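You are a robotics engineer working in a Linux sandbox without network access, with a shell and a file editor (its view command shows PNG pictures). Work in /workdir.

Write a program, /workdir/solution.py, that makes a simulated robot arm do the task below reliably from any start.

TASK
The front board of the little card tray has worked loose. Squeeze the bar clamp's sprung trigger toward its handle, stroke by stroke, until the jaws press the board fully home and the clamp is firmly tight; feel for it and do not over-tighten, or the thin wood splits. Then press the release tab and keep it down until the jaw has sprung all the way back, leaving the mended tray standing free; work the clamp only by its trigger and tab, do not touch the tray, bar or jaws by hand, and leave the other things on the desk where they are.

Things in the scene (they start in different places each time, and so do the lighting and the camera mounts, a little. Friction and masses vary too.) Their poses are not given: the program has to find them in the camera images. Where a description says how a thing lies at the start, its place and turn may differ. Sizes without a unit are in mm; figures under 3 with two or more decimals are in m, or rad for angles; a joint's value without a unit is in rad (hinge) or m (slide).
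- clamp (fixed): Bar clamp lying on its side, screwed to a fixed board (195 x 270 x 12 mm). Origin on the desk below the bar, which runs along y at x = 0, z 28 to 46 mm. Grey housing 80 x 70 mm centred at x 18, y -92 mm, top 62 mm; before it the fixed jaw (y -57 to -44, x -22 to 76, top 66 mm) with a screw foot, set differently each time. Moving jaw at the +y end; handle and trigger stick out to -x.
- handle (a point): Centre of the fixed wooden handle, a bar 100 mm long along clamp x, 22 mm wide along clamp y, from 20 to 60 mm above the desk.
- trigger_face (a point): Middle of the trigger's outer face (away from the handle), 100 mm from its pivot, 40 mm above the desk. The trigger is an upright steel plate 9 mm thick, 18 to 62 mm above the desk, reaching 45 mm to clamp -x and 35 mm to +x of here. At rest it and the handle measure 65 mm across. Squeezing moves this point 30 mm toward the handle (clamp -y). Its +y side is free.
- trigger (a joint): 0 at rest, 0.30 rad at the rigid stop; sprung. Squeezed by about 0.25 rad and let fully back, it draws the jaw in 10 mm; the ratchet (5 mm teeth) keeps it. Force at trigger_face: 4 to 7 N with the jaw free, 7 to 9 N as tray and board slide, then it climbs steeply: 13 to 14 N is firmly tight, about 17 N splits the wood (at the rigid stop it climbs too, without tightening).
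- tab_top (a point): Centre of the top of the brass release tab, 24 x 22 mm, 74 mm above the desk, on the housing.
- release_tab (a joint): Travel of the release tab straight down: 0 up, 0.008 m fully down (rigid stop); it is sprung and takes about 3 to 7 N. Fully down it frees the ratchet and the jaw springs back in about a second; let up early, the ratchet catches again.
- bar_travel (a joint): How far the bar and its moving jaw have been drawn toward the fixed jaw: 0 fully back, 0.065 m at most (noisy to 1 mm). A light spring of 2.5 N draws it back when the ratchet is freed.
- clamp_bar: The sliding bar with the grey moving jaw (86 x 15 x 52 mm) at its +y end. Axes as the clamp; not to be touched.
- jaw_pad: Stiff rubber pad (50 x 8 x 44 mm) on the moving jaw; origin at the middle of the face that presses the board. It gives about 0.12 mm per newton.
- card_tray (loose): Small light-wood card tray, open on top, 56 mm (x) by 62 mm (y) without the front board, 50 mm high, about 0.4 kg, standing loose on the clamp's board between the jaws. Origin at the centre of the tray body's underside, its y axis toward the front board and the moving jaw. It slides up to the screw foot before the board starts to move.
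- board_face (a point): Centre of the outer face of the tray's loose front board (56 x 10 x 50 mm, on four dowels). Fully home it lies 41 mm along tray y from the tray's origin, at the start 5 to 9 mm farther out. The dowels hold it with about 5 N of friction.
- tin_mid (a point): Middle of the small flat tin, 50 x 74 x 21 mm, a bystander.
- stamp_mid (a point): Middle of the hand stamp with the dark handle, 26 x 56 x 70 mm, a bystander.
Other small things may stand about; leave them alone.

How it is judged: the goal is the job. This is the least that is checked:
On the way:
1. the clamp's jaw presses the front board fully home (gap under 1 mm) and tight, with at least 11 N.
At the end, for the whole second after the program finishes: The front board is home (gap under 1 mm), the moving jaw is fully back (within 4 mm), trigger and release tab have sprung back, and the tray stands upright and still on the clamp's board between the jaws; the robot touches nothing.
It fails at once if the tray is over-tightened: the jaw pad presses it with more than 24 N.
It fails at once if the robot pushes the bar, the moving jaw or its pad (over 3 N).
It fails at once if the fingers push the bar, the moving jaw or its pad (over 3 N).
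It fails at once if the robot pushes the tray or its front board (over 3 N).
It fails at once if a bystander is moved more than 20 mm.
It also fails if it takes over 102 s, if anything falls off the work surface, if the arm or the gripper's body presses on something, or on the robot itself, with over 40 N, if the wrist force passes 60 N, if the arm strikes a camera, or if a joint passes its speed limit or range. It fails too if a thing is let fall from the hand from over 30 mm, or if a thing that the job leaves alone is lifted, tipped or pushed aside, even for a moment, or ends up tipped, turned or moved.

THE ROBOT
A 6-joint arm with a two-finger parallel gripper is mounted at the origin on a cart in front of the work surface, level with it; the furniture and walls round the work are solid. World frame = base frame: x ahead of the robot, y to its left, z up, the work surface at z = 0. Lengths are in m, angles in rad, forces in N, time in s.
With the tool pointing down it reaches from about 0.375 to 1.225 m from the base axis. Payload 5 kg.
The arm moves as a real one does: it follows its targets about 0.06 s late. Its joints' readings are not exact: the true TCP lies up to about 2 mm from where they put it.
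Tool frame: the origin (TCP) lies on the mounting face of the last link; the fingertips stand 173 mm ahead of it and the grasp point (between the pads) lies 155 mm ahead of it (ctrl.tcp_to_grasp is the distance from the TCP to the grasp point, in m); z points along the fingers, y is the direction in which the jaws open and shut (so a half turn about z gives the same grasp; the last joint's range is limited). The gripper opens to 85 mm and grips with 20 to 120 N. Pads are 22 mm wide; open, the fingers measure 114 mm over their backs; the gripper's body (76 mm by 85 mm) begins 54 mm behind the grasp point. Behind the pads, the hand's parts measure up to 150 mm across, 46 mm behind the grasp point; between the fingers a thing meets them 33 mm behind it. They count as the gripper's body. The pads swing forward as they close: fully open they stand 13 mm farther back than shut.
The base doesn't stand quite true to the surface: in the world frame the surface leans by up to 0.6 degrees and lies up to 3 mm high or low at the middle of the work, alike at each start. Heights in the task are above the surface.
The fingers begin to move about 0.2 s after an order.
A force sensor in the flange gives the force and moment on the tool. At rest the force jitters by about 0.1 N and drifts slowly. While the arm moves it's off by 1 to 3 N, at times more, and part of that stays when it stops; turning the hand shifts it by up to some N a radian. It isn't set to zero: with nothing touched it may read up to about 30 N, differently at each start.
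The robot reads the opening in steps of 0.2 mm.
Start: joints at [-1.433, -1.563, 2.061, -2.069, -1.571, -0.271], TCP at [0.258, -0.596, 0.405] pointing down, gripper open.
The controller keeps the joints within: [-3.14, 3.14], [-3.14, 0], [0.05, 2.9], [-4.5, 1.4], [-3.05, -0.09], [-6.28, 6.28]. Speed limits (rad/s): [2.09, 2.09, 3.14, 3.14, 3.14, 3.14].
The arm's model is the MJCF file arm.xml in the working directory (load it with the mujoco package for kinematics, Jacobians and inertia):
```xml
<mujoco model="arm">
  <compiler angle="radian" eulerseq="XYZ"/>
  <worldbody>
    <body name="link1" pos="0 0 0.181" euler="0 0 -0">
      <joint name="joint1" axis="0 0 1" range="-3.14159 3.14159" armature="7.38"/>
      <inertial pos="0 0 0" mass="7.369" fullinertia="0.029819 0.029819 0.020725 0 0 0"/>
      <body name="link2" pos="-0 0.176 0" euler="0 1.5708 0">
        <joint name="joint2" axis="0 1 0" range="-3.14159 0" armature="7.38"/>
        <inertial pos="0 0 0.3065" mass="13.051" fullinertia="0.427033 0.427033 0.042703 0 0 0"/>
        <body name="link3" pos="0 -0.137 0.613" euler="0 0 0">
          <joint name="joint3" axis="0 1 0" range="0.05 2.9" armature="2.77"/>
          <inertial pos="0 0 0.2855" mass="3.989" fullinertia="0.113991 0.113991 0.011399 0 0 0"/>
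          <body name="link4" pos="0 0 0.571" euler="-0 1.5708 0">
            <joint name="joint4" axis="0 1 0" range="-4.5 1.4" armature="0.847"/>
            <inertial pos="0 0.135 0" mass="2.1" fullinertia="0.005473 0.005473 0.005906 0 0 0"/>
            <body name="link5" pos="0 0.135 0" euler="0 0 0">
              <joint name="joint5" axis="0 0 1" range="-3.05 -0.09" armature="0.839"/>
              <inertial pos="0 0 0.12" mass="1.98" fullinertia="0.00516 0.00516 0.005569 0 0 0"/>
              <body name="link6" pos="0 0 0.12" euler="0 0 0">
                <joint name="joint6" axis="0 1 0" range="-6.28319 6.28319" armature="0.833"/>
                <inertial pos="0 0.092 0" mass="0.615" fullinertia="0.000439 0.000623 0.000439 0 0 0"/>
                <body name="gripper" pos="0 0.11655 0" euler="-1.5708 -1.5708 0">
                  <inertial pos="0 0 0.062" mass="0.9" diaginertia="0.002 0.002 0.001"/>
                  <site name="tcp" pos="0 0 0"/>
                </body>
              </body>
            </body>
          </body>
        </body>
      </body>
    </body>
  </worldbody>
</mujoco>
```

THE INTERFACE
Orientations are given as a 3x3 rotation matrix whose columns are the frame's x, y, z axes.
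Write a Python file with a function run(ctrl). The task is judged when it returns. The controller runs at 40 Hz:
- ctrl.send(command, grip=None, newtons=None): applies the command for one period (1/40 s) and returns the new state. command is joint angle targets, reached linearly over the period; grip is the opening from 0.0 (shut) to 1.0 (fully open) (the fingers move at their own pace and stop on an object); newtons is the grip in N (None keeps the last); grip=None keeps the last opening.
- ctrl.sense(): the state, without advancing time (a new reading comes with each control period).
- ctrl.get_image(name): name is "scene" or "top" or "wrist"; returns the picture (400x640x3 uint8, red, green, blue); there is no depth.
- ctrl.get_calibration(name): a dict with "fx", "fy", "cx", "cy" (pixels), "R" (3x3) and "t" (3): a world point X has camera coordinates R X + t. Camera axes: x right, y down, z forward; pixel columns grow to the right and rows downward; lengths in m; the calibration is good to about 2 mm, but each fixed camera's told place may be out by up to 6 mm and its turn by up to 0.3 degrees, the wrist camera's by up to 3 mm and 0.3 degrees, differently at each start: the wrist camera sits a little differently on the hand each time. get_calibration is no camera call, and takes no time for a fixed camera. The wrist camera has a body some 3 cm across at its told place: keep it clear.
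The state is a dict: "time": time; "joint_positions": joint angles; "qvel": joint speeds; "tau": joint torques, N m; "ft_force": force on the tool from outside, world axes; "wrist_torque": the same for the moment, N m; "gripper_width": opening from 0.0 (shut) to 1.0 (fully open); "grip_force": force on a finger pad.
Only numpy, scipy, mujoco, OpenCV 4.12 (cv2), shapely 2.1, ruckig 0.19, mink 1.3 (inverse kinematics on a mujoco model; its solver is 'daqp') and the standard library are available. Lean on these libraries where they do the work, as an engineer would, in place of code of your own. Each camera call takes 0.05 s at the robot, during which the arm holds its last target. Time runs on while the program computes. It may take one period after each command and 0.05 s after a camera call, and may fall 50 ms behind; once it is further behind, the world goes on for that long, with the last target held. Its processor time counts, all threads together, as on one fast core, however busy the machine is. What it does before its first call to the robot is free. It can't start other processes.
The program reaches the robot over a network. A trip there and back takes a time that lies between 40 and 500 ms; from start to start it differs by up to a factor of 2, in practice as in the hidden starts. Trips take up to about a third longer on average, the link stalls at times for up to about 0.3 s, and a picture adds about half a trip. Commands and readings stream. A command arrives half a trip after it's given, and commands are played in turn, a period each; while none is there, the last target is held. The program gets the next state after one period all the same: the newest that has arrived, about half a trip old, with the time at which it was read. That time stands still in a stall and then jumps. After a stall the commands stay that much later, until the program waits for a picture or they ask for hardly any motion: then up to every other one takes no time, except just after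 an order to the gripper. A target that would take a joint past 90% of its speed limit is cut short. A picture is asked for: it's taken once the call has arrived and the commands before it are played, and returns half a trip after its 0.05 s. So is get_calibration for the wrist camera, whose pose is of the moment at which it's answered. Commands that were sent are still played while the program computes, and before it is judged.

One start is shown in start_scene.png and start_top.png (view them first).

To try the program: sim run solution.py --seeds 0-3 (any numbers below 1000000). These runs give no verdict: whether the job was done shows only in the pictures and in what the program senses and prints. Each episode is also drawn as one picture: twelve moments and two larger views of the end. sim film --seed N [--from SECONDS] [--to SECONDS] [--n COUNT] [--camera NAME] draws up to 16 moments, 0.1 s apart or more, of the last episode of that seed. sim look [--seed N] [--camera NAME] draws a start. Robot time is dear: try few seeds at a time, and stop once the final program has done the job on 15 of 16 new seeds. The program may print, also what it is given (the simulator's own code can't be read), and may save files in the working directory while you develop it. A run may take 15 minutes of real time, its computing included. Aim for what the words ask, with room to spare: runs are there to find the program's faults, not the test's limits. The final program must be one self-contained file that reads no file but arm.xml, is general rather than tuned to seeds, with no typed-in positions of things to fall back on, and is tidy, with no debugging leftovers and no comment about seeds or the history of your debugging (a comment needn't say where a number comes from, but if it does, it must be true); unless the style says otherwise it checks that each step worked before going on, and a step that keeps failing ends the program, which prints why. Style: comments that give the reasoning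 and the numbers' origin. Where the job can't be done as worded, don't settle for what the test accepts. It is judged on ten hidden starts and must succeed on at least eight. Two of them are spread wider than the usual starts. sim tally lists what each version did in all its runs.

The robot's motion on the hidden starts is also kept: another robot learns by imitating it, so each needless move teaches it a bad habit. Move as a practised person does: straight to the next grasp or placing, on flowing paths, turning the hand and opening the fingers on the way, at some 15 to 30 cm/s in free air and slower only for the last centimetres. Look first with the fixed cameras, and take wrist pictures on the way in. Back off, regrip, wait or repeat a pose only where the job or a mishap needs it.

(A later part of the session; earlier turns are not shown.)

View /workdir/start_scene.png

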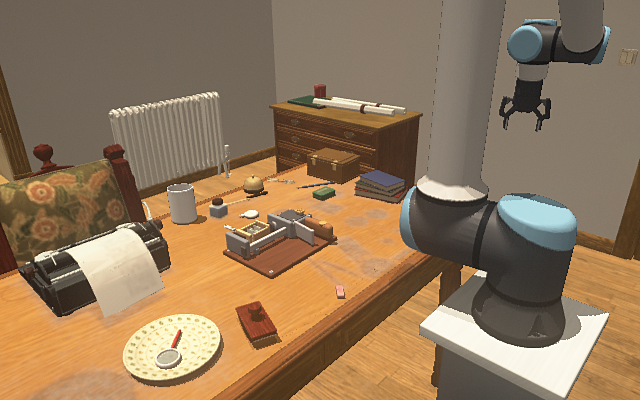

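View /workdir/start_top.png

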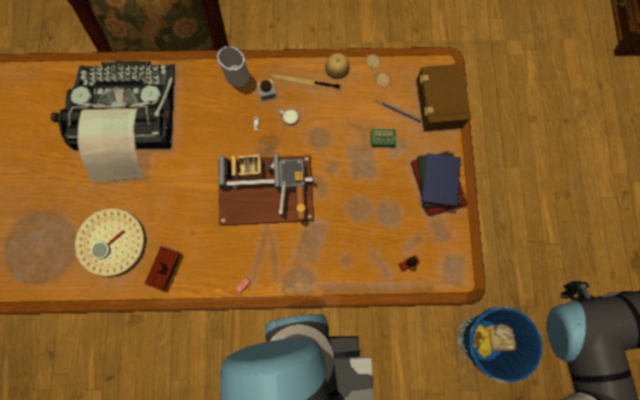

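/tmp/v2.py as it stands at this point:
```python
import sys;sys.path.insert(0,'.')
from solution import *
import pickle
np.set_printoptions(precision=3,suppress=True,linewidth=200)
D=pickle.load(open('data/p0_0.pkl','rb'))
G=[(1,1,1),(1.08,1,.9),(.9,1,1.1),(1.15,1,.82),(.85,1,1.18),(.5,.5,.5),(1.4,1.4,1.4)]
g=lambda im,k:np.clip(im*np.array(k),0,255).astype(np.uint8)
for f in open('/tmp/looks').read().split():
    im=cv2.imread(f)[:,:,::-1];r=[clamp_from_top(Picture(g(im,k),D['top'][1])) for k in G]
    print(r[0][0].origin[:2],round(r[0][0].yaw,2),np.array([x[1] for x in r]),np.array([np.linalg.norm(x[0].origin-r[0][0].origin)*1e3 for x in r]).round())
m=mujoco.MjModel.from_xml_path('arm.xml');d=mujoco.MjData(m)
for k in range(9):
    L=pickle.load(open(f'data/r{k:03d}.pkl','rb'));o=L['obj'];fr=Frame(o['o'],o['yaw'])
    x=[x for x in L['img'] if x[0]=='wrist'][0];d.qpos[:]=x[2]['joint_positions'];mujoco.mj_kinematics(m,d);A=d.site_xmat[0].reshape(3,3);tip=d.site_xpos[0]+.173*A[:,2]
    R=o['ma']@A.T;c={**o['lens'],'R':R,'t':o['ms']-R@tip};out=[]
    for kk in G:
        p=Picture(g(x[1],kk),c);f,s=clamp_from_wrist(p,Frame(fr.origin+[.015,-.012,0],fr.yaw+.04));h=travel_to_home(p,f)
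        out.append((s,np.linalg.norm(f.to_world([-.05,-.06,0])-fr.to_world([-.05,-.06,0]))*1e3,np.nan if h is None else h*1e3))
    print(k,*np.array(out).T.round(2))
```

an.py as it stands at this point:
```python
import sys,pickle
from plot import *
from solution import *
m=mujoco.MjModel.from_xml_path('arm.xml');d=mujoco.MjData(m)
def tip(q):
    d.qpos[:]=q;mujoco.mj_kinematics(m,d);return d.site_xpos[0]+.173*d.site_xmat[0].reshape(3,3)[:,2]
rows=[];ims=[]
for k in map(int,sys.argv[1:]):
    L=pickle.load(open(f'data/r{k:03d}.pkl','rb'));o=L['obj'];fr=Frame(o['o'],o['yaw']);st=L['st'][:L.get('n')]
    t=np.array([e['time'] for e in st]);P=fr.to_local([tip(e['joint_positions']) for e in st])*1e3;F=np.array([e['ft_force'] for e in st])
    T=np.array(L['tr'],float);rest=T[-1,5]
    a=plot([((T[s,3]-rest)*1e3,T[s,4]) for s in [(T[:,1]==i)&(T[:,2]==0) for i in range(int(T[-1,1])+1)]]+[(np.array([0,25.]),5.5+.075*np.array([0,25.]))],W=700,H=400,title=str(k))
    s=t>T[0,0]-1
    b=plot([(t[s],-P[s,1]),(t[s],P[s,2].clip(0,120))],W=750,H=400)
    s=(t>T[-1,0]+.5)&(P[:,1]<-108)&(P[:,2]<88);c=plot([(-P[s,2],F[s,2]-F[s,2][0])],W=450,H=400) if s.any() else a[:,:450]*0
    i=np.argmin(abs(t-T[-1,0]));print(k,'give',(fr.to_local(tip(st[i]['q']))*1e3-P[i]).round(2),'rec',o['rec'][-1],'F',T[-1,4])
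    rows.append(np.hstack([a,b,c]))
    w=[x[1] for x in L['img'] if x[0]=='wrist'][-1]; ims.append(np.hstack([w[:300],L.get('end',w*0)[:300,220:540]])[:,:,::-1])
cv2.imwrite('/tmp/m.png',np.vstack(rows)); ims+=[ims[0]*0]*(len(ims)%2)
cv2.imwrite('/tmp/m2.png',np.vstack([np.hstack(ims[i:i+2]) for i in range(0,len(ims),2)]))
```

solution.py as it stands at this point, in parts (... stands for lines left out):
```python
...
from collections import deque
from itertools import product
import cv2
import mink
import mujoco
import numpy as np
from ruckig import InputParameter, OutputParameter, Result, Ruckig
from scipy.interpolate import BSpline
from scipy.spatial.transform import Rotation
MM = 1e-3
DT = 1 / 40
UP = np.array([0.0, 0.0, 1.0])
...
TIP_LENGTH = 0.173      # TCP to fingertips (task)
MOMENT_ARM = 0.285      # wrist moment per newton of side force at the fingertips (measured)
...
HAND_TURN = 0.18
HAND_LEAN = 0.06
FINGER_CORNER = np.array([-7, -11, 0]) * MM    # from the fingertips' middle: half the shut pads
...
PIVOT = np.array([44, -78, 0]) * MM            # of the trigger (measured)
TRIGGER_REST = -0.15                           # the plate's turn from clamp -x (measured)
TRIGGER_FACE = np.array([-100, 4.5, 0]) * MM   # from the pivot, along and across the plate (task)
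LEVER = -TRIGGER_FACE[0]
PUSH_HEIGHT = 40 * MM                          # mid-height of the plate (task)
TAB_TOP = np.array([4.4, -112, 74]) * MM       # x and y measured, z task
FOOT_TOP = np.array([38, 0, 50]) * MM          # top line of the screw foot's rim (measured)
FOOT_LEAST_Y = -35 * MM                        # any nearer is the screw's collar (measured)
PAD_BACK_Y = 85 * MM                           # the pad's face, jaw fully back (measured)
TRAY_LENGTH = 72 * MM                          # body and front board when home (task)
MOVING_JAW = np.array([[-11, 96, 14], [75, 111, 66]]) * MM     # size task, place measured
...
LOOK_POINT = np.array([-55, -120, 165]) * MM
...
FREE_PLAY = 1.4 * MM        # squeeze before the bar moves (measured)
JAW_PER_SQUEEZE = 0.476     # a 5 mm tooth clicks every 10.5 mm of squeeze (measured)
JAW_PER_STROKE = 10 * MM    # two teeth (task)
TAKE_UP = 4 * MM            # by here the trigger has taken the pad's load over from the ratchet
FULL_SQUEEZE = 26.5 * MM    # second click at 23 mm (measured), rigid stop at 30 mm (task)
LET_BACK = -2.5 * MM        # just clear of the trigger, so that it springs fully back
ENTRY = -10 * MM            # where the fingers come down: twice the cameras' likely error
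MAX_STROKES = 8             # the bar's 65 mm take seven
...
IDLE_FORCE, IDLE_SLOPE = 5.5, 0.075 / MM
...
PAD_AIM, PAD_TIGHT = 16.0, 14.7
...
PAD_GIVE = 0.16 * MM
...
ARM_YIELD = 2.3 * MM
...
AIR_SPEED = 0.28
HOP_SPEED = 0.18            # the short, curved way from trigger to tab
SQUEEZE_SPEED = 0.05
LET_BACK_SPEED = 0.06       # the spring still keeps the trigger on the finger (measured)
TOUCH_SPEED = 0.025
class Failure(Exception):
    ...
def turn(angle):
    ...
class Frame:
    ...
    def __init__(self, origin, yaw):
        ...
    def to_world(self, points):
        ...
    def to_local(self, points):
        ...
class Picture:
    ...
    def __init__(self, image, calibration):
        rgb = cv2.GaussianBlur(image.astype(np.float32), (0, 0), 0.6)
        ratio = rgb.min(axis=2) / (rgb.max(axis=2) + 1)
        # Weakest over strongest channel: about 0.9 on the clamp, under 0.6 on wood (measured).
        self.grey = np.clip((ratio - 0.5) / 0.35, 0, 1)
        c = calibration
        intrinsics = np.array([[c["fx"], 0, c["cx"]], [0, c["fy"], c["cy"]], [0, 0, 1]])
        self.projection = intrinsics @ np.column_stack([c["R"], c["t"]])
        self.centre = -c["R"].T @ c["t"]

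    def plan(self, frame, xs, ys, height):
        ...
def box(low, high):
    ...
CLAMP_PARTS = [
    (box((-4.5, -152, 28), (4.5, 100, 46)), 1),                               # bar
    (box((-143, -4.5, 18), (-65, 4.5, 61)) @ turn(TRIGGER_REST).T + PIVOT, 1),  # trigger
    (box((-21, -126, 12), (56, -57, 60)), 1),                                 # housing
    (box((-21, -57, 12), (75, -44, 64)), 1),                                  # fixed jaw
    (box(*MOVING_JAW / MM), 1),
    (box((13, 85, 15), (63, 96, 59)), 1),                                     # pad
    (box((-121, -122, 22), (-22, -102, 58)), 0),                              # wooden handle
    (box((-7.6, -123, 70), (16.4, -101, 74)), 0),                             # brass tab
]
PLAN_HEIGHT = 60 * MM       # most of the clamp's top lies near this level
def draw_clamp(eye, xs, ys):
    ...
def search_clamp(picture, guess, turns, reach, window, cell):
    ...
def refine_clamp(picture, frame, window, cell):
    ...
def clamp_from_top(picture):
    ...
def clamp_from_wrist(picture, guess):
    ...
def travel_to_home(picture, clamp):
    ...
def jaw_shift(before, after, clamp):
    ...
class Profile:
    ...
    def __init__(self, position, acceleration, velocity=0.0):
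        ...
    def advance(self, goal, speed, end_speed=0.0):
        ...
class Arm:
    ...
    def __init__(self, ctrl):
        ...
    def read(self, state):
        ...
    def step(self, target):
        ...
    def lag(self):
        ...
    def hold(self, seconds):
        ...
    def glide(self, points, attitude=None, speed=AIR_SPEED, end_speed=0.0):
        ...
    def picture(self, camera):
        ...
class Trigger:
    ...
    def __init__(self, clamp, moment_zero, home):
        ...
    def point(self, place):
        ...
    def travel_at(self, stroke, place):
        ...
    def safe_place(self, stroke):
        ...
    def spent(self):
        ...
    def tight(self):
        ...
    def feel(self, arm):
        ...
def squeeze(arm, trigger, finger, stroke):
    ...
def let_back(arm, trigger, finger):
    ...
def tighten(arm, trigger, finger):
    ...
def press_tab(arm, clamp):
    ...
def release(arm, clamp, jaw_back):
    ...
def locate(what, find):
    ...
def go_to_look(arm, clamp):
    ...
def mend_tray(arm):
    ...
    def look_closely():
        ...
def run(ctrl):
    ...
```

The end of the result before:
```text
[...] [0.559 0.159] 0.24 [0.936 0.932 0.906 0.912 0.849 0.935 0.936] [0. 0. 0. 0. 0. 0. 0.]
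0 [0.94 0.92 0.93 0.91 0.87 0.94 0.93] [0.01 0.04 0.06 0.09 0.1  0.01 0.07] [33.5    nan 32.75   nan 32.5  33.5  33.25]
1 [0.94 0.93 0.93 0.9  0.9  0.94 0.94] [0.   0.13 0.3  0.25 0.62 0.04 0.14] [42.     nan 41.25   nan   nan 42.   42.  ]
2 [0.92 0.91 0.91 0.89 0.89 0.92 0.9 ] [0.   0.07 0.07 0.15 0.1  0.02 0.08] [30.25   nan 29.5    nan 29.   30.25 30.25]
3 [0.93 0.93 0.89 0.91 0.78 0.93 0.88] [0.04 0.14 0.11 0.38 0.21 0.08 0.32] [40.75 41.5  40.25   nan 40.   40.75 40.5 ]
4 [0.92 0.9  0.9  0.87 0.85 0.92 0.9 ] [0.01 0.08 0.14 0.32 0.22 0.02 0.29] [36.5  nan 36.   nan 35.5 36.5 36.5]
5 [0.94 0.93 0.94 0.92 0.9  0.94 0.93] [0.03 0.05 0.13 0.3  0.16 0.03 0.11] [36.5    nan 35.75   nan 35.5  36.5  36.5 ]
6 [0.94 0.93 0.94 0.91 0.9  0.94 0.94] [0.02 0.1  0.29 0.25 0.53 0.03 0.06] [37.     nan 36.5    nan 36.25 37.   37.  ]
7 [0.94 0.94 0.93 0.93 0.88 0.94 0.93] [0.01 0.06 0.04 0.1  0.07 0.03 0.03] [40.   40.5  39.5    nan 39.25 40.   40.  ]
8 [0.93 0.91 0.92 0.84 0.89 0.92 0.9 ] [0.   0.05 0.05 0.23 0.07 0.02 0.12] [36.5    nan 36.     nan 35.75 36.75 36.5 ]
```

```bash
cd /workdir; sed -i 's/(ratio - 0.5) \/ 0.35/(ratio - 0.44) \/ 0.35/' solution.py; python /tmp/v2.py | awk 'NR>30 || /[1-9][0-9]+\. / || NR%6==0'
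(cat solution.py; echo "travel_to_home = lambda *a: None"; cat hook.py) > dev.py; sim run dev.py --seeds 10; python an.py 9
```

View /tmp/m.png

```bash
cd /workdir; cat solution.py; awk 'length>100' solution.py
```

```text
[0.609 0.211] 0.04 [0.878 0.903 0.813 0.903 0.772 0.879 0.877] [0. 0. 0. 1. 1. 0. 0.]
[0.545 0.122] 0.02 [0.93  0.935 0.875 0.924 0.815 0.93  0.929] [0. 0. 0. 0. 0. 0. 0.]
[0.509 0.028] -0.22 [0.918 0.936 0.855 0.933 0.79  0.921 0.918] [0. 0. 0. 0. 0. 0. 0.]
[0.599 0.057] -0.14 [0.915 0.926 0.859 0.922 0.811 0.917 0.915] [0. 0. 0. 0. 0. 0. 0.]
[0.559 0.159] 0.24 [0.927 0.936 0.876 0.93  0.822 0.928 0.927] [0. 0. 0. 0. 0. 0. 0.]
0 [0.93 0.93 0.9  0.92 0.85 0.93 0.93] [0.05 0.02 0.1  0.04 0.22 0.03 0.06] [33.   33.75 32.75   nan 32.25 33.25 33.  ]
1 [0.94 0.94 0.91 0.93 0.85 0.95 0.94] [0.14 0.06 0.5  0.15 0.93 0.11 0.08] [41.5    nan 40.5    nan   nan 41.75 41.5 ]
2 [0.91 0.91 0.89 0.91 0.86 0.91 0.9 ] [0.03 0.01 0.09 0.09 0.09 0.04 0.14] [30.   30.75 29.25   nan   nan 30.   30.  ]
3 [0.91 0.93 0.84 0.92 0.75 0.92 0.85] [0.06 0.1  0.17 0.27 0.18 0.06 0.29] [40.5  41.   40.     nan 39.75 40.5  40.25]
4 [0.91 0.91 0.87 0.9  0.8  0.91 0.88] [0.07 0.03 0.21 0.13 0.22 0.07 0.33] [36.25 37.   35.5    nan 35.   36.25 36.  ]
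5 [0.94 0.94 0.92 0.93 0.88 0.94 0.92] [0.09 0.02 0.14 0.13 0.13 0.09 0.15] [36.25 36.75 35.75   nan 35.5  36.25 36.  ]
6 [0.95 0.94 0.91 0.93 0.86 0.95 0.94] [0.16 0.05 0.46 0.12 0.75 0.13 0.13] [36.75 37.25 36.25   nan 36.   36.75 36.75]
7 [0.94 0.94 0.91 0.94 0.87 0.94 0.93] [0.03 0.04 0.06 0.06 0.07 0.02 0.03] [39.75 40.25 39.25   nan 39.   39.75 39.75]
8 [0.92 0.92 0.89 0.89 0.85 0.92 0.89] [0.03 0.03 0.05 0.13 0.11 0.02 0.12] [36.25 37.   36.     nan 35.75 36.25 36.25]
seed 10: ran (24.08 s, 0.07 s of it while the program computed)
  peaks (forces smoothed over 0.04 s; joint_speed as a share of its limit): {'wrist_N': 20.66, 'joint_speed': 0.33}
  printed:
    tight in stroke 4: 13.8 N at the trigger, about 16 N at the pad; jaw travel 33.3 mm by count and 30.0 mm by camera, board home at an unseen place
    released: jaw back to 0.0 mm
    done: the board is home and the clamp is open
    lag 0.32 rest [-1.6  0.6] pose [ 0.596 -0.008  0.   ] -0.18 t 21.4917
    log 9
seed 10 drawn, picture: /workdir/pics/film_15_10.png
1 run
9 give [ 1.54  8.1  -0.01] rec (np.float64(0.03206839817938701), [np.float64(12.216214659526159), np.float64(8.95960535919808), np.float64(6.42306232509033)]) F 8.988280741226244
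```

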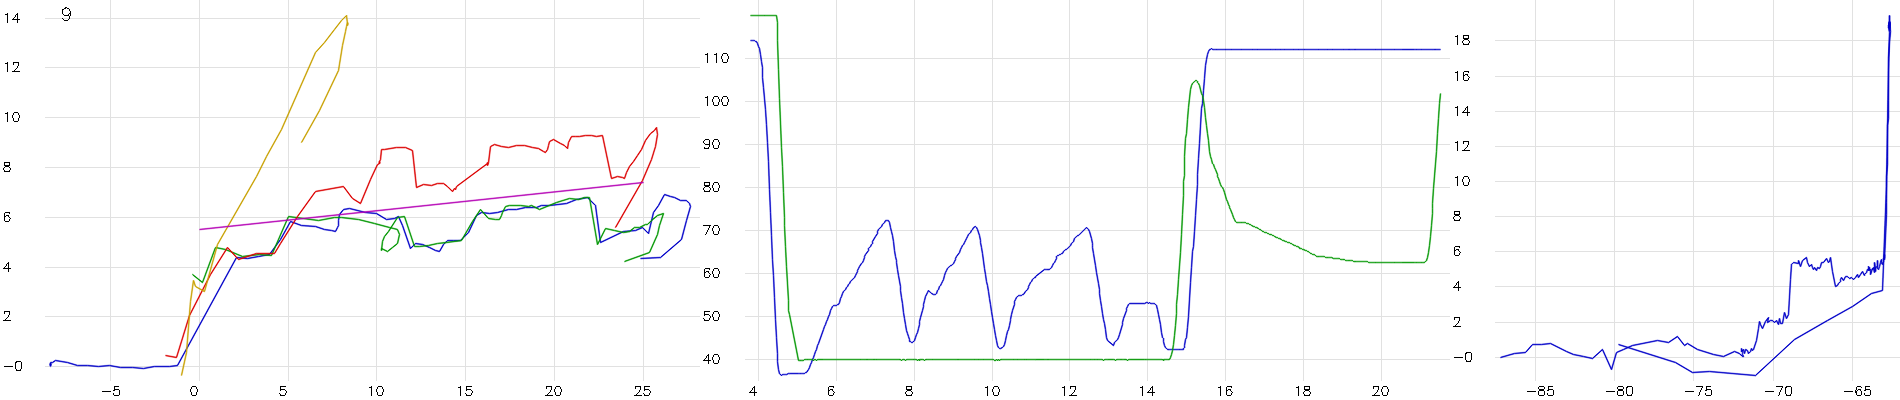

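```text
"""Press the card tray's front board home with the bar clamp, then release the clamp.

The gripper's weakest grip (20 N) is more than the trigger force that splits the wood (17 N),
so the trigger is never gripped: the shut fingers push it toward the handle, and the wrist
sensor tells how hard. The same fingers then press the release tab.

Readings arrive a network trip after the command that caused them, too late to stop on a
threshold. So wherever force can build up, the command may run only as far ahead of the newest
reading as is safe even if the steep rise begins right there.

Units are m, rad, N and s. Numbers marked "task" are from the task's text; those marked
"measured" are from wrist pictures and force records of this clamp.
"""
from collections import deque
from itertools import product

import cv2
import mink
import mujoco
import numpy as np
from ruckig import InputParameter, OutputParameter, Result, Ruckig
from scipy.interpolate import BSpline
from scipy.spatial.transform import Rotation

MM = 1e-3
DT = 1 / 40
UP = np.array([0.0, 0.0, 1.0])

# ---- The hand ----
TIP_LENGTH = 0.173      # TCP to fingertips (task)
MOMENT_ARM = 0.285      # wrist moment per newton of side force at the fingertips (measured)
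# The fingers push with their 22 mm side, across the direction in which they can give way.
# The hand is turned a little past the squeezed trigger and leans tip first, so that one and
# the same corner touches throughout a stroke and both lever arms stay constant.
HAND_TURN = 0.18
HAND_LEAN = 0.06
FINGER_CORNER = np.array([-7, -11, 0]) * MM    # from the fingertips' middle: half the shut pads

# ---- The clamp, in its own frame ----
PIVOT = np.array([44, -78, 0]) * MM            # of the trigger (measured)
TRIGGER_REST = -0.15                           # the plate's turn from clamp -x (measured)
TRIGGER_FACE = np.array([-100, 4.5, 0]) * MM   # from the pivot, along and across the plate (task)
LEVER = -TRIGGER_FACE[0]
PUSH_HEIGHT = 40 * MM                          # mid-height of the plate (task)
TAB_TOP = np.array([4.4, -112, 74]) * MM       # x and y measured, z task
FOOT_TOP = np.array([38, 0, 50]) * MM          # top line of the screw foot's rim (measured)
FOOT_LEAST_Y = -35 * MM                        # any nearer is the screw's collar (measured)
PAD_BACK_Y = 85 * MM                           # the pad's face, jaw fully back (measured)
TRAY_LENGTH = 72 * MM                          # body and front board when home (task)
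MOVING_JAW = np.array([[-11, 96, 14], [75, 111, 66]]) * MM     # size task, place measured
# From here the wrist camera looks straight down on the foot, the fingers hide nothing of
# the housing, and the hand is on its way in to the trigger.
LOOK_POINT = np.array([-55, -120, 165]) * MM

# ---- The mechanism; "squeeze" is the finger's travel from the trigger's rest ----
FREE_PLAY = 1.4 * MM        # squeeze before the bar moves (measured)
JAW_PER_SQUEEZE = 0.476     # a 5 mm tooth clicks every 10.5 mm of squeeze (measured)
JAW_PER_STROKE = 10 * MM    # two teeth (task)
TAKE_UP = 4 * MM            # by here the trigger has taken the pad's load over from the ratchet
FULL_SQUEEZE = 26.5 * MM    # second click at 23 mm (measured), rigid stop at 30 mm (task)
LET_BACK = -2.5 * MM        # just clear of the trigger, so that it springs fully back
ENTRY = -10 * MM            # where the fingers come down: twice the cameras' likely error
MAX_STROKES = 8             # the bar's 65 mm take seven
# Trigger force with the jaw free and the pawl riding a tooth (measured). What is felt beyond
# it comes from the pad. For 1.5 mm after a click the pawl's 1.35 N is missing, and the pad
# then presses up to 2.8 N harder than reckoned.
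IDLE_FORCE, IDLE_SLOPE = 5.5, 0.075 / MM
# Reckoned pad force: with the pawl's share it lands midway between 11 N (tight) and 24 N
# (split), and in mid-stroke it is the task's 13 to 14 N at the trigger.
PAD_AIM, PAD_TIGHT = 16.0, 14.7
# Pad and linkage together give 0.2 mm/N (measured); reckoning with less cannot overshoot.
PAD_GIVE = 0.16 * MM
# At 14 N the finger stays behind its command by this times the reach squared (measured).
ARM_YIELD = 2.3 * MM

# ---- Speeds ----
AIR_SPEED = 0.28
HOP_SPEED = 0.18            # the short, curved way from trigger to tab
SQUEEZE_SPEED = 0.05
LET_BACK_SPEED = 0.06       # the spring still keeps the trigger on the finger (measured)
TOUCH_SPEED = 0.025


class Failure(Exception):
    """A step did not work, and the program cannot go on."""


def turn(angle):
    return Rotation.from_euler("z", angle).as_matrix()


class Frame:
    """A frame standing on the desk."""

    def __init__(self, origin, yaw):
        self.origin, self.yaw, self.axes = np.asarray(origin, float), yaw, turn(yaw)

    def to_world(self, points):
        return np.asarray(points) @ self.axes.T + self.origin

    def to_local(self, points):
        return (np.asarray(points) - self.origin) @ self.axes


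# ------------------------------------------------------------------ seeing

class Picture:
    """A picture reduced to greyness, which tells steel from wood and brass in light or shade."""

    def __init__(self, image, calibration):
        rgb = cv2.GaussianBlur(image.astype(np.float32), (0, 0), 0.6)
        ratio = rgb.min(axis=2) / (rgb.max(axis=2) + 1)
        # Weakest over strongest channel: about 0.9 on the clamp, under 0.6 on wood (measured).
        self.grey = np.clip((ratio - 0.44) / 0.35, 0, 1)
        c = calibration
        intrinsics = np.array([[c["fx"], 0, c["cx"]], [0, c["fy"], c["cy"]], [0, 0, 1]])
        self.projection = intrinsics @ np.column_stack([c["R"], c["t"]])
        self.centre = -c["R"].T @ c["t"]

    def plan(self, frame, xs, ys, height):
        """Greyness on a level, evenly spaced grid in `frame`: rows along y, columns along x."""
        to_world = np.zeros((4, 3))
        to_world[:3, 0] = frame.axes[:, 0] * (xs[1] - xs[0])
        to_world[:3, 1] = frame.axes[:, 1] * (ys[1] - ys[0])
        to_world[:, 2] = [*frame.to_world([xs[0], ys[0], height]), 1]
        return cv2.warpPerspective(self.grey, self.projection @ to_world, (len(xs), len(ys)),
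                                   flags=cv2.INTER_LINEAR | cv2.WARP_INVERSE_MAP)


def box(low, high):
    return np.array(list(product(*zip(low, high)))) * MM


# The clamp's parts as (corners, greyness), in drawing order. Sizes are the task's, less about
# 1 mm where the edges are rounded; places that the task leaves open are measured.
CLAMP_PARTS = [
    (box((-4.5, -152, 28), (4.5, 100, 46)), 1),                               # bar
    (box((-143, -4.5, 18), (-65, 4.5, 61)) @ turn(TRIGGER_REST).T + PIVOT, 1),  # trigger
    (box((-21, -126, 12), (56, -57, 60)), 1),                                 # housing
    (box((-21, -57, 12), (75, -44, 64)), 1),                                  # fixed jaw
    (box(*MOVING_JAW / MM), 1),
    (box((13, 85, 15), (63, 96, 59)), 1),                                     # pad
    (box((-121, -122, 22), (-22, -102, 58)), 0),                              # wooden handle
    (box((-7.6, -123, 70), (16.4, -101, 74)), 0),                             # brass tab
]
PLAN_HEIGHT = 60 * MM       # most of the clamp's top lies near this level


def draw_clamp(eye, xs, ys):
    """What Picture.plan should show of the clamp from `eye`, a point in the clamp's frame."""
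    fine, cell = 4, xs[1] - xs[0]       # drawn finer and shrunk, for soft edges
    canvas = np.zeros((len(ys) * fine, len(xs) * fine), np.float32)
    for corners, grey in CLAMP_PARTS:
        flat = eye + (corners - eye) * ((PLAN_HEIGHT - eye[2]) / (corners[:, 2:] - eye[2]))
        pixels = ((flat[:, :2] - [xs[0], ys[0]]) / cell + 0.5) * fine - 0.5
        cv2.fillConvexPoly(canvas, cv2.convexHull(np.round(pixels).astype(np.int32)), grey)
    return cv2.resize(canvas, (len(xs), len(ys)), interpolation=cv2.INTER_AREA)


def search_clamp(picture, guess, turns, reach, window, cell):
    """Best match of the clamp's outline within `reach` of `guess`, turned by one of `turns`."""
    xs, ys = (np.arange(low, high, cell) for low, high in window)
    margin = round(reach / cell)
    wide_xs, wide_ys = (v[0] + cell * np.arange(-margin, len(v) + margin) for v in (xs, ys))
    outline = draw_clamp(UP * picture.centre[2], xs, ys)
    # A faint chequer keeps blank desk, where correlation is 0 / 0, from matching by chance.
    chequer = 0.1 * (np.indices((len(wide_ys), len(wide_xs))).sum(axis=0) % 2).astype(np.float32)
    matches = []
    for angle in turns:
        frame = Frame(guess.origin, guess.yaw + angle)
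        plan = picture.plan(frame, wide_xs, wide_ys, PLAN_HEIGHT) + chequer
        _, score, _, at = cv2.minMaxLoc(cv2.matchTemplate(plan, outline, cv2.TM_CCOEFF_NORMED))
        origin = frame.to_world([*(np.array(at) - margin) * cell, 0])
        matches.append((score, Frame(origin, frame.yaw)))
    return max(matches, key=lambda match: match[0])[1]


def refine_clamp(picture, frame, window, cell):
    """Align the outline, drawn in the camera's perspective. Returns frame and correlation."""
    xs, ys = (np.arange(low, high, cell) for low, high in window)
    corner = np.array([xs[0], ys[0], 0])
    for blur in (7, 3):
        outline = draw_clamp(frame.to_local(picture.centre), xs, ys)
        try:
            score, warp = cv2.findTransformECC(
                outline, picture.plan(frame, xs, ys, PLAN_HEIGHT), np.eye(2, 3, dtype=np.float32),
                cv2.MOTION_EUCLIDEAN, (cv2.TERM_CRITERIA_COUNT | cv2.TERM_CRITERIA_EPS, 25, 1e-4),
                None, blur)
        except cv2.error:       # no convergence: this is not the clamp
            return frame, 0.0
        angle = float(np.arctan2(warp[1, 0], warp[0, 0]))
        shift = corner + [*warp[:, 2] * cell, 0] - turn(angle) @ corner
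        frame = Frame(frame.to_world(shift), frame.yaw + angle)
    return frame, score


def clamp_from_top(picture):
    """The clamp to about 1 cm, at any turn, anywhere on the desk ahead of the robot."""
    window = np.array([[-115, 85], [-150, 125]]) * MM       # the clamp's board
    mid_reach = Frame([0.7, 0, 0], 0.0)
    frame = search_clamp(picture, mid_reach, np.radians(np.arange(-180, 180, 6)), 0.4, window,
                         5 * MM)
    return refine_clamp(picture, frame, window, 2 * MM)


def clamp_from_wrist(picture, guess):
    """The clamp to about 3 mm, from the part of it that shows at LOOK_POINT."""
    window = np.array([[-110, 80], [-140, 10]]) * MM
    frame = search_clamp(picture, guess, (-0.05, 0, 0.05), 30 * MM, window, 2 * MM)
    return refine_clamp(picture, frame, window, 1 * MM)


def travel_to_home(picture, clamp):
    """Jaw travel that brings the board home, from the screw foot's place; None if unclear."""
    xs = FOOT_TOP[0] + np.arange(-12, 13) * MM
    ys = np.arange(-48, 15, 0.25) * MM
    plan = picture.plan(clamp, xs, ys, FOOT_TOP[2])
    # Grey runs unbroken from the fixed jaw along the screw to the foot's face; then comes wood.
    along_screw = np.sort(plan, axis=1)[:, -5:].mean(axis=1)
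    end = int(np.argmax(along_screw < 0.55))
    # The foot, 6 mm thick, fills the strip's width, as the screw does not.
    if ys[end] < FOOT_LEAST_Y or plan[end - 16:end - 6].mean() < 0.7:
        return None
    return PAD_BACK_Y - ys[end] - TRAY_LENGTH


def jaw_shift(before, after, clamp):
    """How far the jaw has been drawn in between two pictures from the same fixed camera."""
    step, low, high = 0.5 * MM, -10 * MM, 70 * MM
    (x0, y0, _), (x1, y1, top) = MOVING_JAW
    xs = np.arange(x0 - 10 * MM, x1, step)
    # The patch takes in the jaw's top and outer face, with wood on both sides.
    ys = np.arange(y0 - 15 * MM, y1 + 25 * MM, step)
    long_ys = ys[0] - high + step * np.arange(len(ys) + round((high - low) / step))
    scores = cv2.matchTemplate(after.plan(clamp, xs, long_ys, top),
                               before.plan(clamp, xs, ys, top), cv2.TM_CCOEFF_NORMED)
    return high - step * int(np.argmax(scores))


# ------------------------------------------------------------------ moving

class Profile:
    """Jerk-limited motion of one coordinate toward a goal that may change every period."""

    def __init__(self, position, acceleration, velocity=0.0):
        self.generator, self.input, self.output = Ruckig(1, DT), InputParameter(1), OutputParameter(1)
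        self.input.current_position = [position]
        self.input.current_velocity = [velocity]
        self.input.max_acceleration = [acceleration]
        self.input.max_jerk = [acceleration / 0.08]
        self.position, self.arrived = position, False

    def advance(self, goal, speed, end_speed=0.0):
        self.input.target_position = [goal]
        self.input.target_velocity = [end_speed]
        self.input.max_velocity = [speed]
        self.arrived = self.generator.update(self.input, self.output) == Result.Finished
        self.output.pass_to_input(self.input)
        self.position = self.output.new_position[0]
        return self.position


class Arm:
    """Streams fingertip positions, with the hand pointing down, turned by yaw and leaning."""

    def __init__(self, ctrl):
        self.model = mujoco.MjModel.from_xml_path("arm.xml")
        self.data = mujoco.MjData(self.model)
        self.solver = mink.Configuration(self.model)
        self.task = mink.FrameTask("tcp", "site", position_cost=1.0, orientation_cost=1.0)
        self.ctrl = ctrl
        self.read(ctrl.sense())
        self.solver.update(self.state["joint_positions"])
        self.target = self.tip
        self.attitude = np.array([np.arctan2(self.axes[1, 0], self.axes[0, 0]), 0.0])
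        self.lags = []
        # The wrist camera's mount, asked for once: each such call costs a trip.
        self.lens = ctrl.get_calibration("wrist")
        self.mount_axes = self.lens["R"] @ self.axes
        self.mount_shift = self.lens["R"] @ self.tip + self.lens["t"]

    def read(self, state):
        self.state = state
        self.data.qpos[:] = state["joint_positions"]
        mujoco.mj_kinematics(self.model, self.data)
        self.axes = self.data.site("tcp").xmat.reshape(3, 3).copy()
        self.tip = self.data.site("tcp").xpos + TIP_LENGTH * self.axes[:, 2]

    def step(self, target):
        """One period toward `target`, fingers shut."""
        yaw, lean = self.attitude
        axes = Rotation.from_euler("ZXY", [yaw, np.pi, -lean]).as_matrix()
        self.task.set_target(mink.SE3.from_rotation_and_translation(
            mink.SO3.from_matrix(axes), target - TIP_LENGTH * axes[:, 2]))
        for _ in range(2):
            move = mink.solve_ik(self.solver, [self.task], 1.0, "daqp", damping=1e-9)
            self.solver.integrate_inplace(move, 1.0)
        self.read(self.ctrl.send(self.solver.q, grip=0.0))
        speed = np.linalg.norm(target - self.target) / DT
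        if speed > 0.95 * AIR_SPEED:
            self.lags.append(np.linalg.norm(target - self.tip) / speed)
        self.target = target

    @property
    def lag(self):
        """Time from a command to the reading that shows it, as seen while cruising, stalls aside."""
        return float(np.percentile(self.lags, 25))

    def hold(self, seconds):
        for _ in range(round(seconds / DT)):
            self.step(self.target)

    def glide(self, points, attitude=None, speed=AIR_SPEED, end_speed=0.0):
        """Flow to the last of `points`, rounding off the others and turning on the way."""
        points = np.array([self.target, *points])
        degree = min(2, len(points) - 1)
        knots = np.r_[[0] * degree, np.linspace(0, 1, len(points) - degree + 1), [1] * degree]
        curve, grid = BSpline(knots, points, degree), np.linspace(0, 1, 400)
        lengths = np.r_[0, np.cumsum(np.linalg.norm(np.diff(curve(grid), axis=0), axis=1))]
        first = self.attitude
        last = first if attitude is None else np.asarray(attitude)
        along = Profile(0.0, acceleration=0.7)
        while not along.arrived:
            done = min(along.advance(lengths[-1], speed, end_speed), lengths[-1])
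            self.attitude = first + (last - first) * done / lengths[-1]
            self.step(curve(np.interp(done, lengths, grid)))

    def picture(self, camera):
        image = self.ctrl.get_image(camera)
        self.read(self.ctrl.sense())
        if camera != "wrist":
            return Picture(image, self.ctrl.get_calibration(camera))
        axes = self.mount_axes @ self.axes.T
        return Picture(image, {**self.lens, "R": axes, "t": self.mount_shift - axes @ self.tip})


# ------------------------------------------------------------------ the trigger

class Trigger:
    """The finger's arc about the pivot, and what the readings along it say about the pad.

    The readings may be most of a stroke behind the commands, so they keep their own count.
    Places on the arc are reckoned from where the camera puts the trigger's rest.
    """

    def __init__(self, clamp, moment_zero, home):
        self.clamp, self.moment_zero = clamp, moment_zero
        self.arm_yield = ARM_YIELD * np.sum(self.point(0.0)[:2] ** 2)
        self.rest, self.rest_doubt = 0.0, np.inf    # where the finger really meets the trigger
        # Jaw travel known to be safe. The board stands out by 5 mm or more (task), and from
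        # 2 mm short of home there are still 7 mm to go before the wood splits.
        self.safe_travel = max(4 * MM, (home or 0) - 2 * MM)
        self.stroke, self.returning, self.touching = 0, False, False
        self.place = self.extreme = ENTRY
        self.time, self.force, self.travel = None, 0.0, 0.0
        self.pad = deque(maxlen=3)                  # the newest reckonings of the pad's force

    def point(self, place):
        """Where the fingertips' middle is when their corner is at `place` on the arc."""
        contact = PIVOT + turn(TRIGGER_REST + place / LEVER) @ TRIGGER_FACE + PUSH_HEIGHT * UP
        return self.clamp.to_world(contact - turn(HAND_TURN) @ FINGER_CORNER)

    def travel_at(self, stroke, place):
        return stroke * JAW_PER_STROKE + (place - self.rest - FREE_PLAY) * JAW_PER_SQUEEZE

    def safe_place(self, stroke):
        """The farthest that the finger may be sent in `stroke`, on what is known so far."""
        return (self.safe_travel - self.travel_at(stroke, 0.0)) / JAW_PER_SQUEEZE + self.arm_yield

    def spent(self):
        """Has this stroke been felt to its end, give or take the arm's yield?"""
        return self.returning or self.extreme - self.rest > FULL_SQUEEZE - 1 * MM

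    def tight(self):
        """Readings end 4 mm short of the rigid stop, so the stop cannot pass for the pad."""
        return len(self.pad) == self.pad.maxlen and min(self.pad) > PAD_TIGHT

    def feel(self, arm):
        """Take in the arm's newest reading."""
        x, y, z = self.clamp.to_local(arm.tip) + turn(HAND_TURN) @ FINGER_CORNER - PIVOT
        if arm.state["time"] == self.time or z > PUSH_HEIGHT + 2 * MM:
            return      # nothing new, or still from the way down
        self.time, previous = arm.state["time"], self.place
        bearing = np.arctan2(-y, -x)
        self.place = LEVER * (bearing + np.arctan2(TRIGGER_FACE[1], LEVER) - TRIGGER_REST)
        # Motion upsets the moment several times less than the force (measured). Its part about
        # the line to the pivot gives the force along the arc, leaving out friction on the plate.
        inward = turn(self.clamp.yaw + bearing)[:, 0]
        self.force = (arm.state["wrist_torque"] - self.moment_zero) @ inward / MOMENT_ARM

        if self.returning:
            self.extreme = min(self.extreme, self.place)
            if self.place > self.extreme + 0.5 * MM:
                self.stroke, self.returning, self.touching = self.stroke + 1, False, False
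                self.pad.clear()
            return
        self.extreme = max(self.extreme, self.place)
        self.returning = self.place < self.extreme - 3 * MM
        if self.spent():    # friction turns round with the finger: the force now says nothing
            return

        if not self.touching and self.force > 1.2:      # the spring alone takes 2.6 N (measured)
            self.touching = True
            # Readings come 0.6 mm apart at the first touch. If a stall has swallowed some, the
            # camera decides within the gap, and a later stroke may narrow it.
            if self.rest_doubt > max(1.5 * MM, self.place - previous):
                self.rest_doubt = self.place - previous
                self.rest = float(np.clip(self.rest, previous, self.place - 0.2 * MM))
        squeeze = self.place - self.rest
        if self.touching and squeeze > TAKE_UP:
            self.travel = self.travel_at(self.stroke, self.place)
            self.pad.append((self.force - IDLE_FORCE - IDLE_SLOPE * squeeze) / JAW_PER_SQUEEZE)
            # The largest of three readings, so that a click's dip does not pass for slack.
            if len(self.pad) == self.pad.maxlen:
                room = (PAD_AIM - max(0.0, *self.pad)) * PAD_GIVE
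                self.safe_travel = max(self.safe_travel, self.travel + room)


def squeeze(arm, trigger, finger, stroke):
    """One stroke toward the handle, to its end or until tight. Returns whether it is tight."""
    deadline = arm.state["time"] + 15       # even by feel alone a stroke takes a few seconds
    while True:
        caught_up = trigger.stroke == stroke
        end, safe = trigger.rest + FULL_SQUEEZE, trigger.safe_place(stroke)
        if caught_up and trigger.tight():
            return True
        if finger.position > end - 0.05 * MM or (caught_up and trigger.spent()):
            return False
        if arm.state["time"] > deadline:
            raise Failure(f"the trigger is stuck at {trigger.force:.1f} N")
        top_speed = SQUEEZE_SPEED
        if trigger.rest_doubt == np.inf:
            if trigger.place > -ENTRY:
                raise Failure("the fingers did not meet the trigger")
            # Until the trigger is felt, allow for its being 4 mm nearer than it looked.
            safe, top_speed = max(min(safe, end) - 4 * MM, trigger.place + 3 * MM), TOUCH_SPEED
        # Spreading the safe lead over the lag keeps the finger from moving in fits.
        lead = safe - (trigger.place if caught_up else trigger.rest + LET_BACK)
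        speed = np.clip(lead / arm.lag, 1.5 * MM, top_speed)
        arm.step(trigger.point(finger.advance(min(end, safe), speed)))
        trigger.feel(arm)


def let_back(arm, trigger, finger):
    goal = trigger.rest + LET_BACK
    while abs(finger.position - goal) > 0.01 * MM:
        arm.step(trigger.point(finger.advance(goal, LET_BACK_SPEED)))
        trigger.feel(arm)


def tighten(arm, trigger, finger):
    """Come down beside the trigger and work it until the clamp is tight; stay on it."""
    arm.glide([trigger.point(ENTRY) + UP * height for height in (0.10, 0.02, 0.0)])
    for stroke in range(MAX_STROKES):
        if squeeze(arm, trigger, finger, stroke):
            return
        let_back(arm, trigger, finger)
    raise Failure(f"the clamp is not tight after {MAX_STROKES} strokes")


# ------------------------------------------------------------------ the tab

def press_tab(arm, clamp):
    """Push the tab down onto its stop, which is stiff: 22 N per mm commanded (measured)."""
    tab = clamp.to_world(TAB_TOP)
    height = Profile(arm.target[2], acceleration=0.5, velocity=-TOUCH_SPEED)
    free = [(arm.tip[2], arm.state["ft_force"][2])]     # (height, reading) before the touch
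    touched, force, deadline = False, 0.0, arm.state["time"] + 25
    while force < 11:       # well over the tab's 3 to 7 N (task): it is on its stop
        here, reading = arm.tip[2], arm.state["ft_force"][2]
        if here < tab[2] - 16 * MM or arm.state["time"] > deadline:
            raise Failure("the release tab's stop was not felt")
        # The sensor's zero wanders, so take it from the last stretch of the way down, short of
        # the tab's first 2.2 mm, which take only 1 N (measured).
        before = [zero for z, zero in free if z > free[-1][0] + 2.2 * MM] or [free[0][1]]
        # The desk, the camera and the arm together leave heights good to 6 mm (task).
        force = reading - np.median(before[-12:]) if here < tab[2] + 6 * MM else 0.0
        touched = touched or force > 2.2
        if not touched:
            free.append((here, reading))
        # The stop lies below tab - 2 mm in any case, and 5.8 mm or more below the last place
        # where nothing was felt. Should the touch go unfelt, a lead of 1.5 mm still limits the
        # push to 35 N. For the rest, creep, leading by little more than the arm yields.
        approach = max(free[-1][0] - 5.6 * MM, here - 1.5 * MM)
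        creep = here - 0.45 * MM - max(force, 0) * 0.025 * MM
        goal = min(tab[2] - 2 * MM, approach, creep)
        speed = np.clip((here - goal) / arm.lag, 1 * MM, TOUCH_SPEED)
        arm.step(np.array([*tab[:2], height.advance(min(goal, height.position), speed)]))


def release(arm, clamp, jaw_back):
    """Hold the tab down until the scene camera shows the jaw fully back, then lift off."""
    tab = clamp.to_world(TAB_TOP)
    # Straight up until clear of the trigger (62 mm), then over the housing in one arc.
    way_over = [arm.target + 0.02 * UP, arm.target + 0.065 * UP, tab + 0.03 * UP]
    for way in (way_over, []):
        arm.glide([*way, tab + 0.012 * UP], speed=HOP_SPEED, end_speed=TOUCH_SPEED)
        press_tab(arm, clamp)
        for _ in range(3):
            arm.hold(1.0)       # the jaw takes about a second (task)
            shift = jaw_shift(jaw_back, arm.picture("scene"), clamp)
            is_back = shift < 2 * MM        # half of the 4 mm that the task allows
            if is_back:
                break
        arm.glide([tab + 0.04 * UP], speed=HOP_SPEED)
        if is_back:
            print(f"released: jaw back to {shift / MM:.1f} mm")
            return
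    raise Failure(f"the jaw is still drawn in by {shift / MM:.0f} mm after two presses of the tab")


# ------------------------------------------------------------------ the job

def locate(what, find):
    """Call `find` until it matches the clamp's outline well, three times at most."""
    for _ in range(3):
        clamp, score = find()
        if score > 0.6:
            return clamp
    raise Failure(f"the {what} camera does not show the clamp (match {score:.2f})")


def go_to_look(arm, clamp):
    """Straight to LOOK_POINT, turning the wrist the short way and shutting the fingers."""
    goal = clamp.to_world(LOOK_POINT)
    swing = np.arctan2(goal[1], goal[0]) - np.arctan2(arm.target[1], arm.target[0])
    carried = arm.attitude[0] + swing       # the yaw that the base's swing alone would give
    yaw = clamp.yaw + np.pi / 2 + HAND_TURN
    arm.glide([goal], attitude=(carried + (yaw - carried + np.pi) % (2 * np.pi) - np.pi, HAND_LEAN))
    arm.hold(0.05)
    if arm.state["gripper_width"] > 0.05:
        raise Failure("the fingers did not shut")


def mend_tray(arm):
    jaw_back = arm.picture("scene")
    rough = locate("top", lambda: clamp_from_top(arm.picture("top")))
    go_to_look(arm, rough)
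    views = []

    def look_closely():
        views.append(arm.picture("wrist"))
        return clamp_from_wrist(views[-1], rough)

    clamp = locate("wrist", look_closely)
    home = travel_to_home(views[-1], clamp)
    # The hand keeps its attitude from here on, so this zero of the moment holds.
    trigger = Trigger(clamp, arm.state["wrist_torque"], home)
    finger = Profile(ENTRY, acceleration=0.5)

    tighten(arm, trigger, finger)
    drawn = jaw_shift(jaw_back, arm.picture("scene"), clamp)
    trigger.feel(arm)
    print(f"tight in stroke {trigger.stroke + 1}: {trigger.force:.1f} N at the trigger, "
          f"about {trigger.pad[-1]:.0f} N at the pad; jaw travel {trigger.travel / MM:.1f} mm "
          f"by count and {drawn / MM:.1f} mm by camera, board home at "
          + ("an unseen place" if home is None else f"{home / MM:.1f} mm"))
    # With the board home the count ends 3 mm past `home`, the give of pad and linkage, and
    # the camera within 2 mm of it (measured). The count would not notice a slipping ratchet.
    jammed = home is not None and (trigger.travel < home + 1 * MM or drawn < home - 4 * MM)

    # Pressing harder would split the wood, so a jammed tray is set free all the same.
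    let_back(arm, trigger, finger)
    release(arm, clamp, jaw_back)
    if jammed:
        raise Failure("the clamp went tight before the board was home")


def run(ctrl):
    cv2.setNumThreads(1)
    try:
        mend_tray(Arm(ctrl))
    except Failure as failure:
        print(f"stopped: {failure}")
    else:
        print("done: the board is home and the clamp is open")
        self.generator, self.input, self.output = Ruckig(1, DT), InputParameter(1), OutputParameter(1)
        """Time from a command to the reading that shows it, as seen while cruising, stalls aside."""
```

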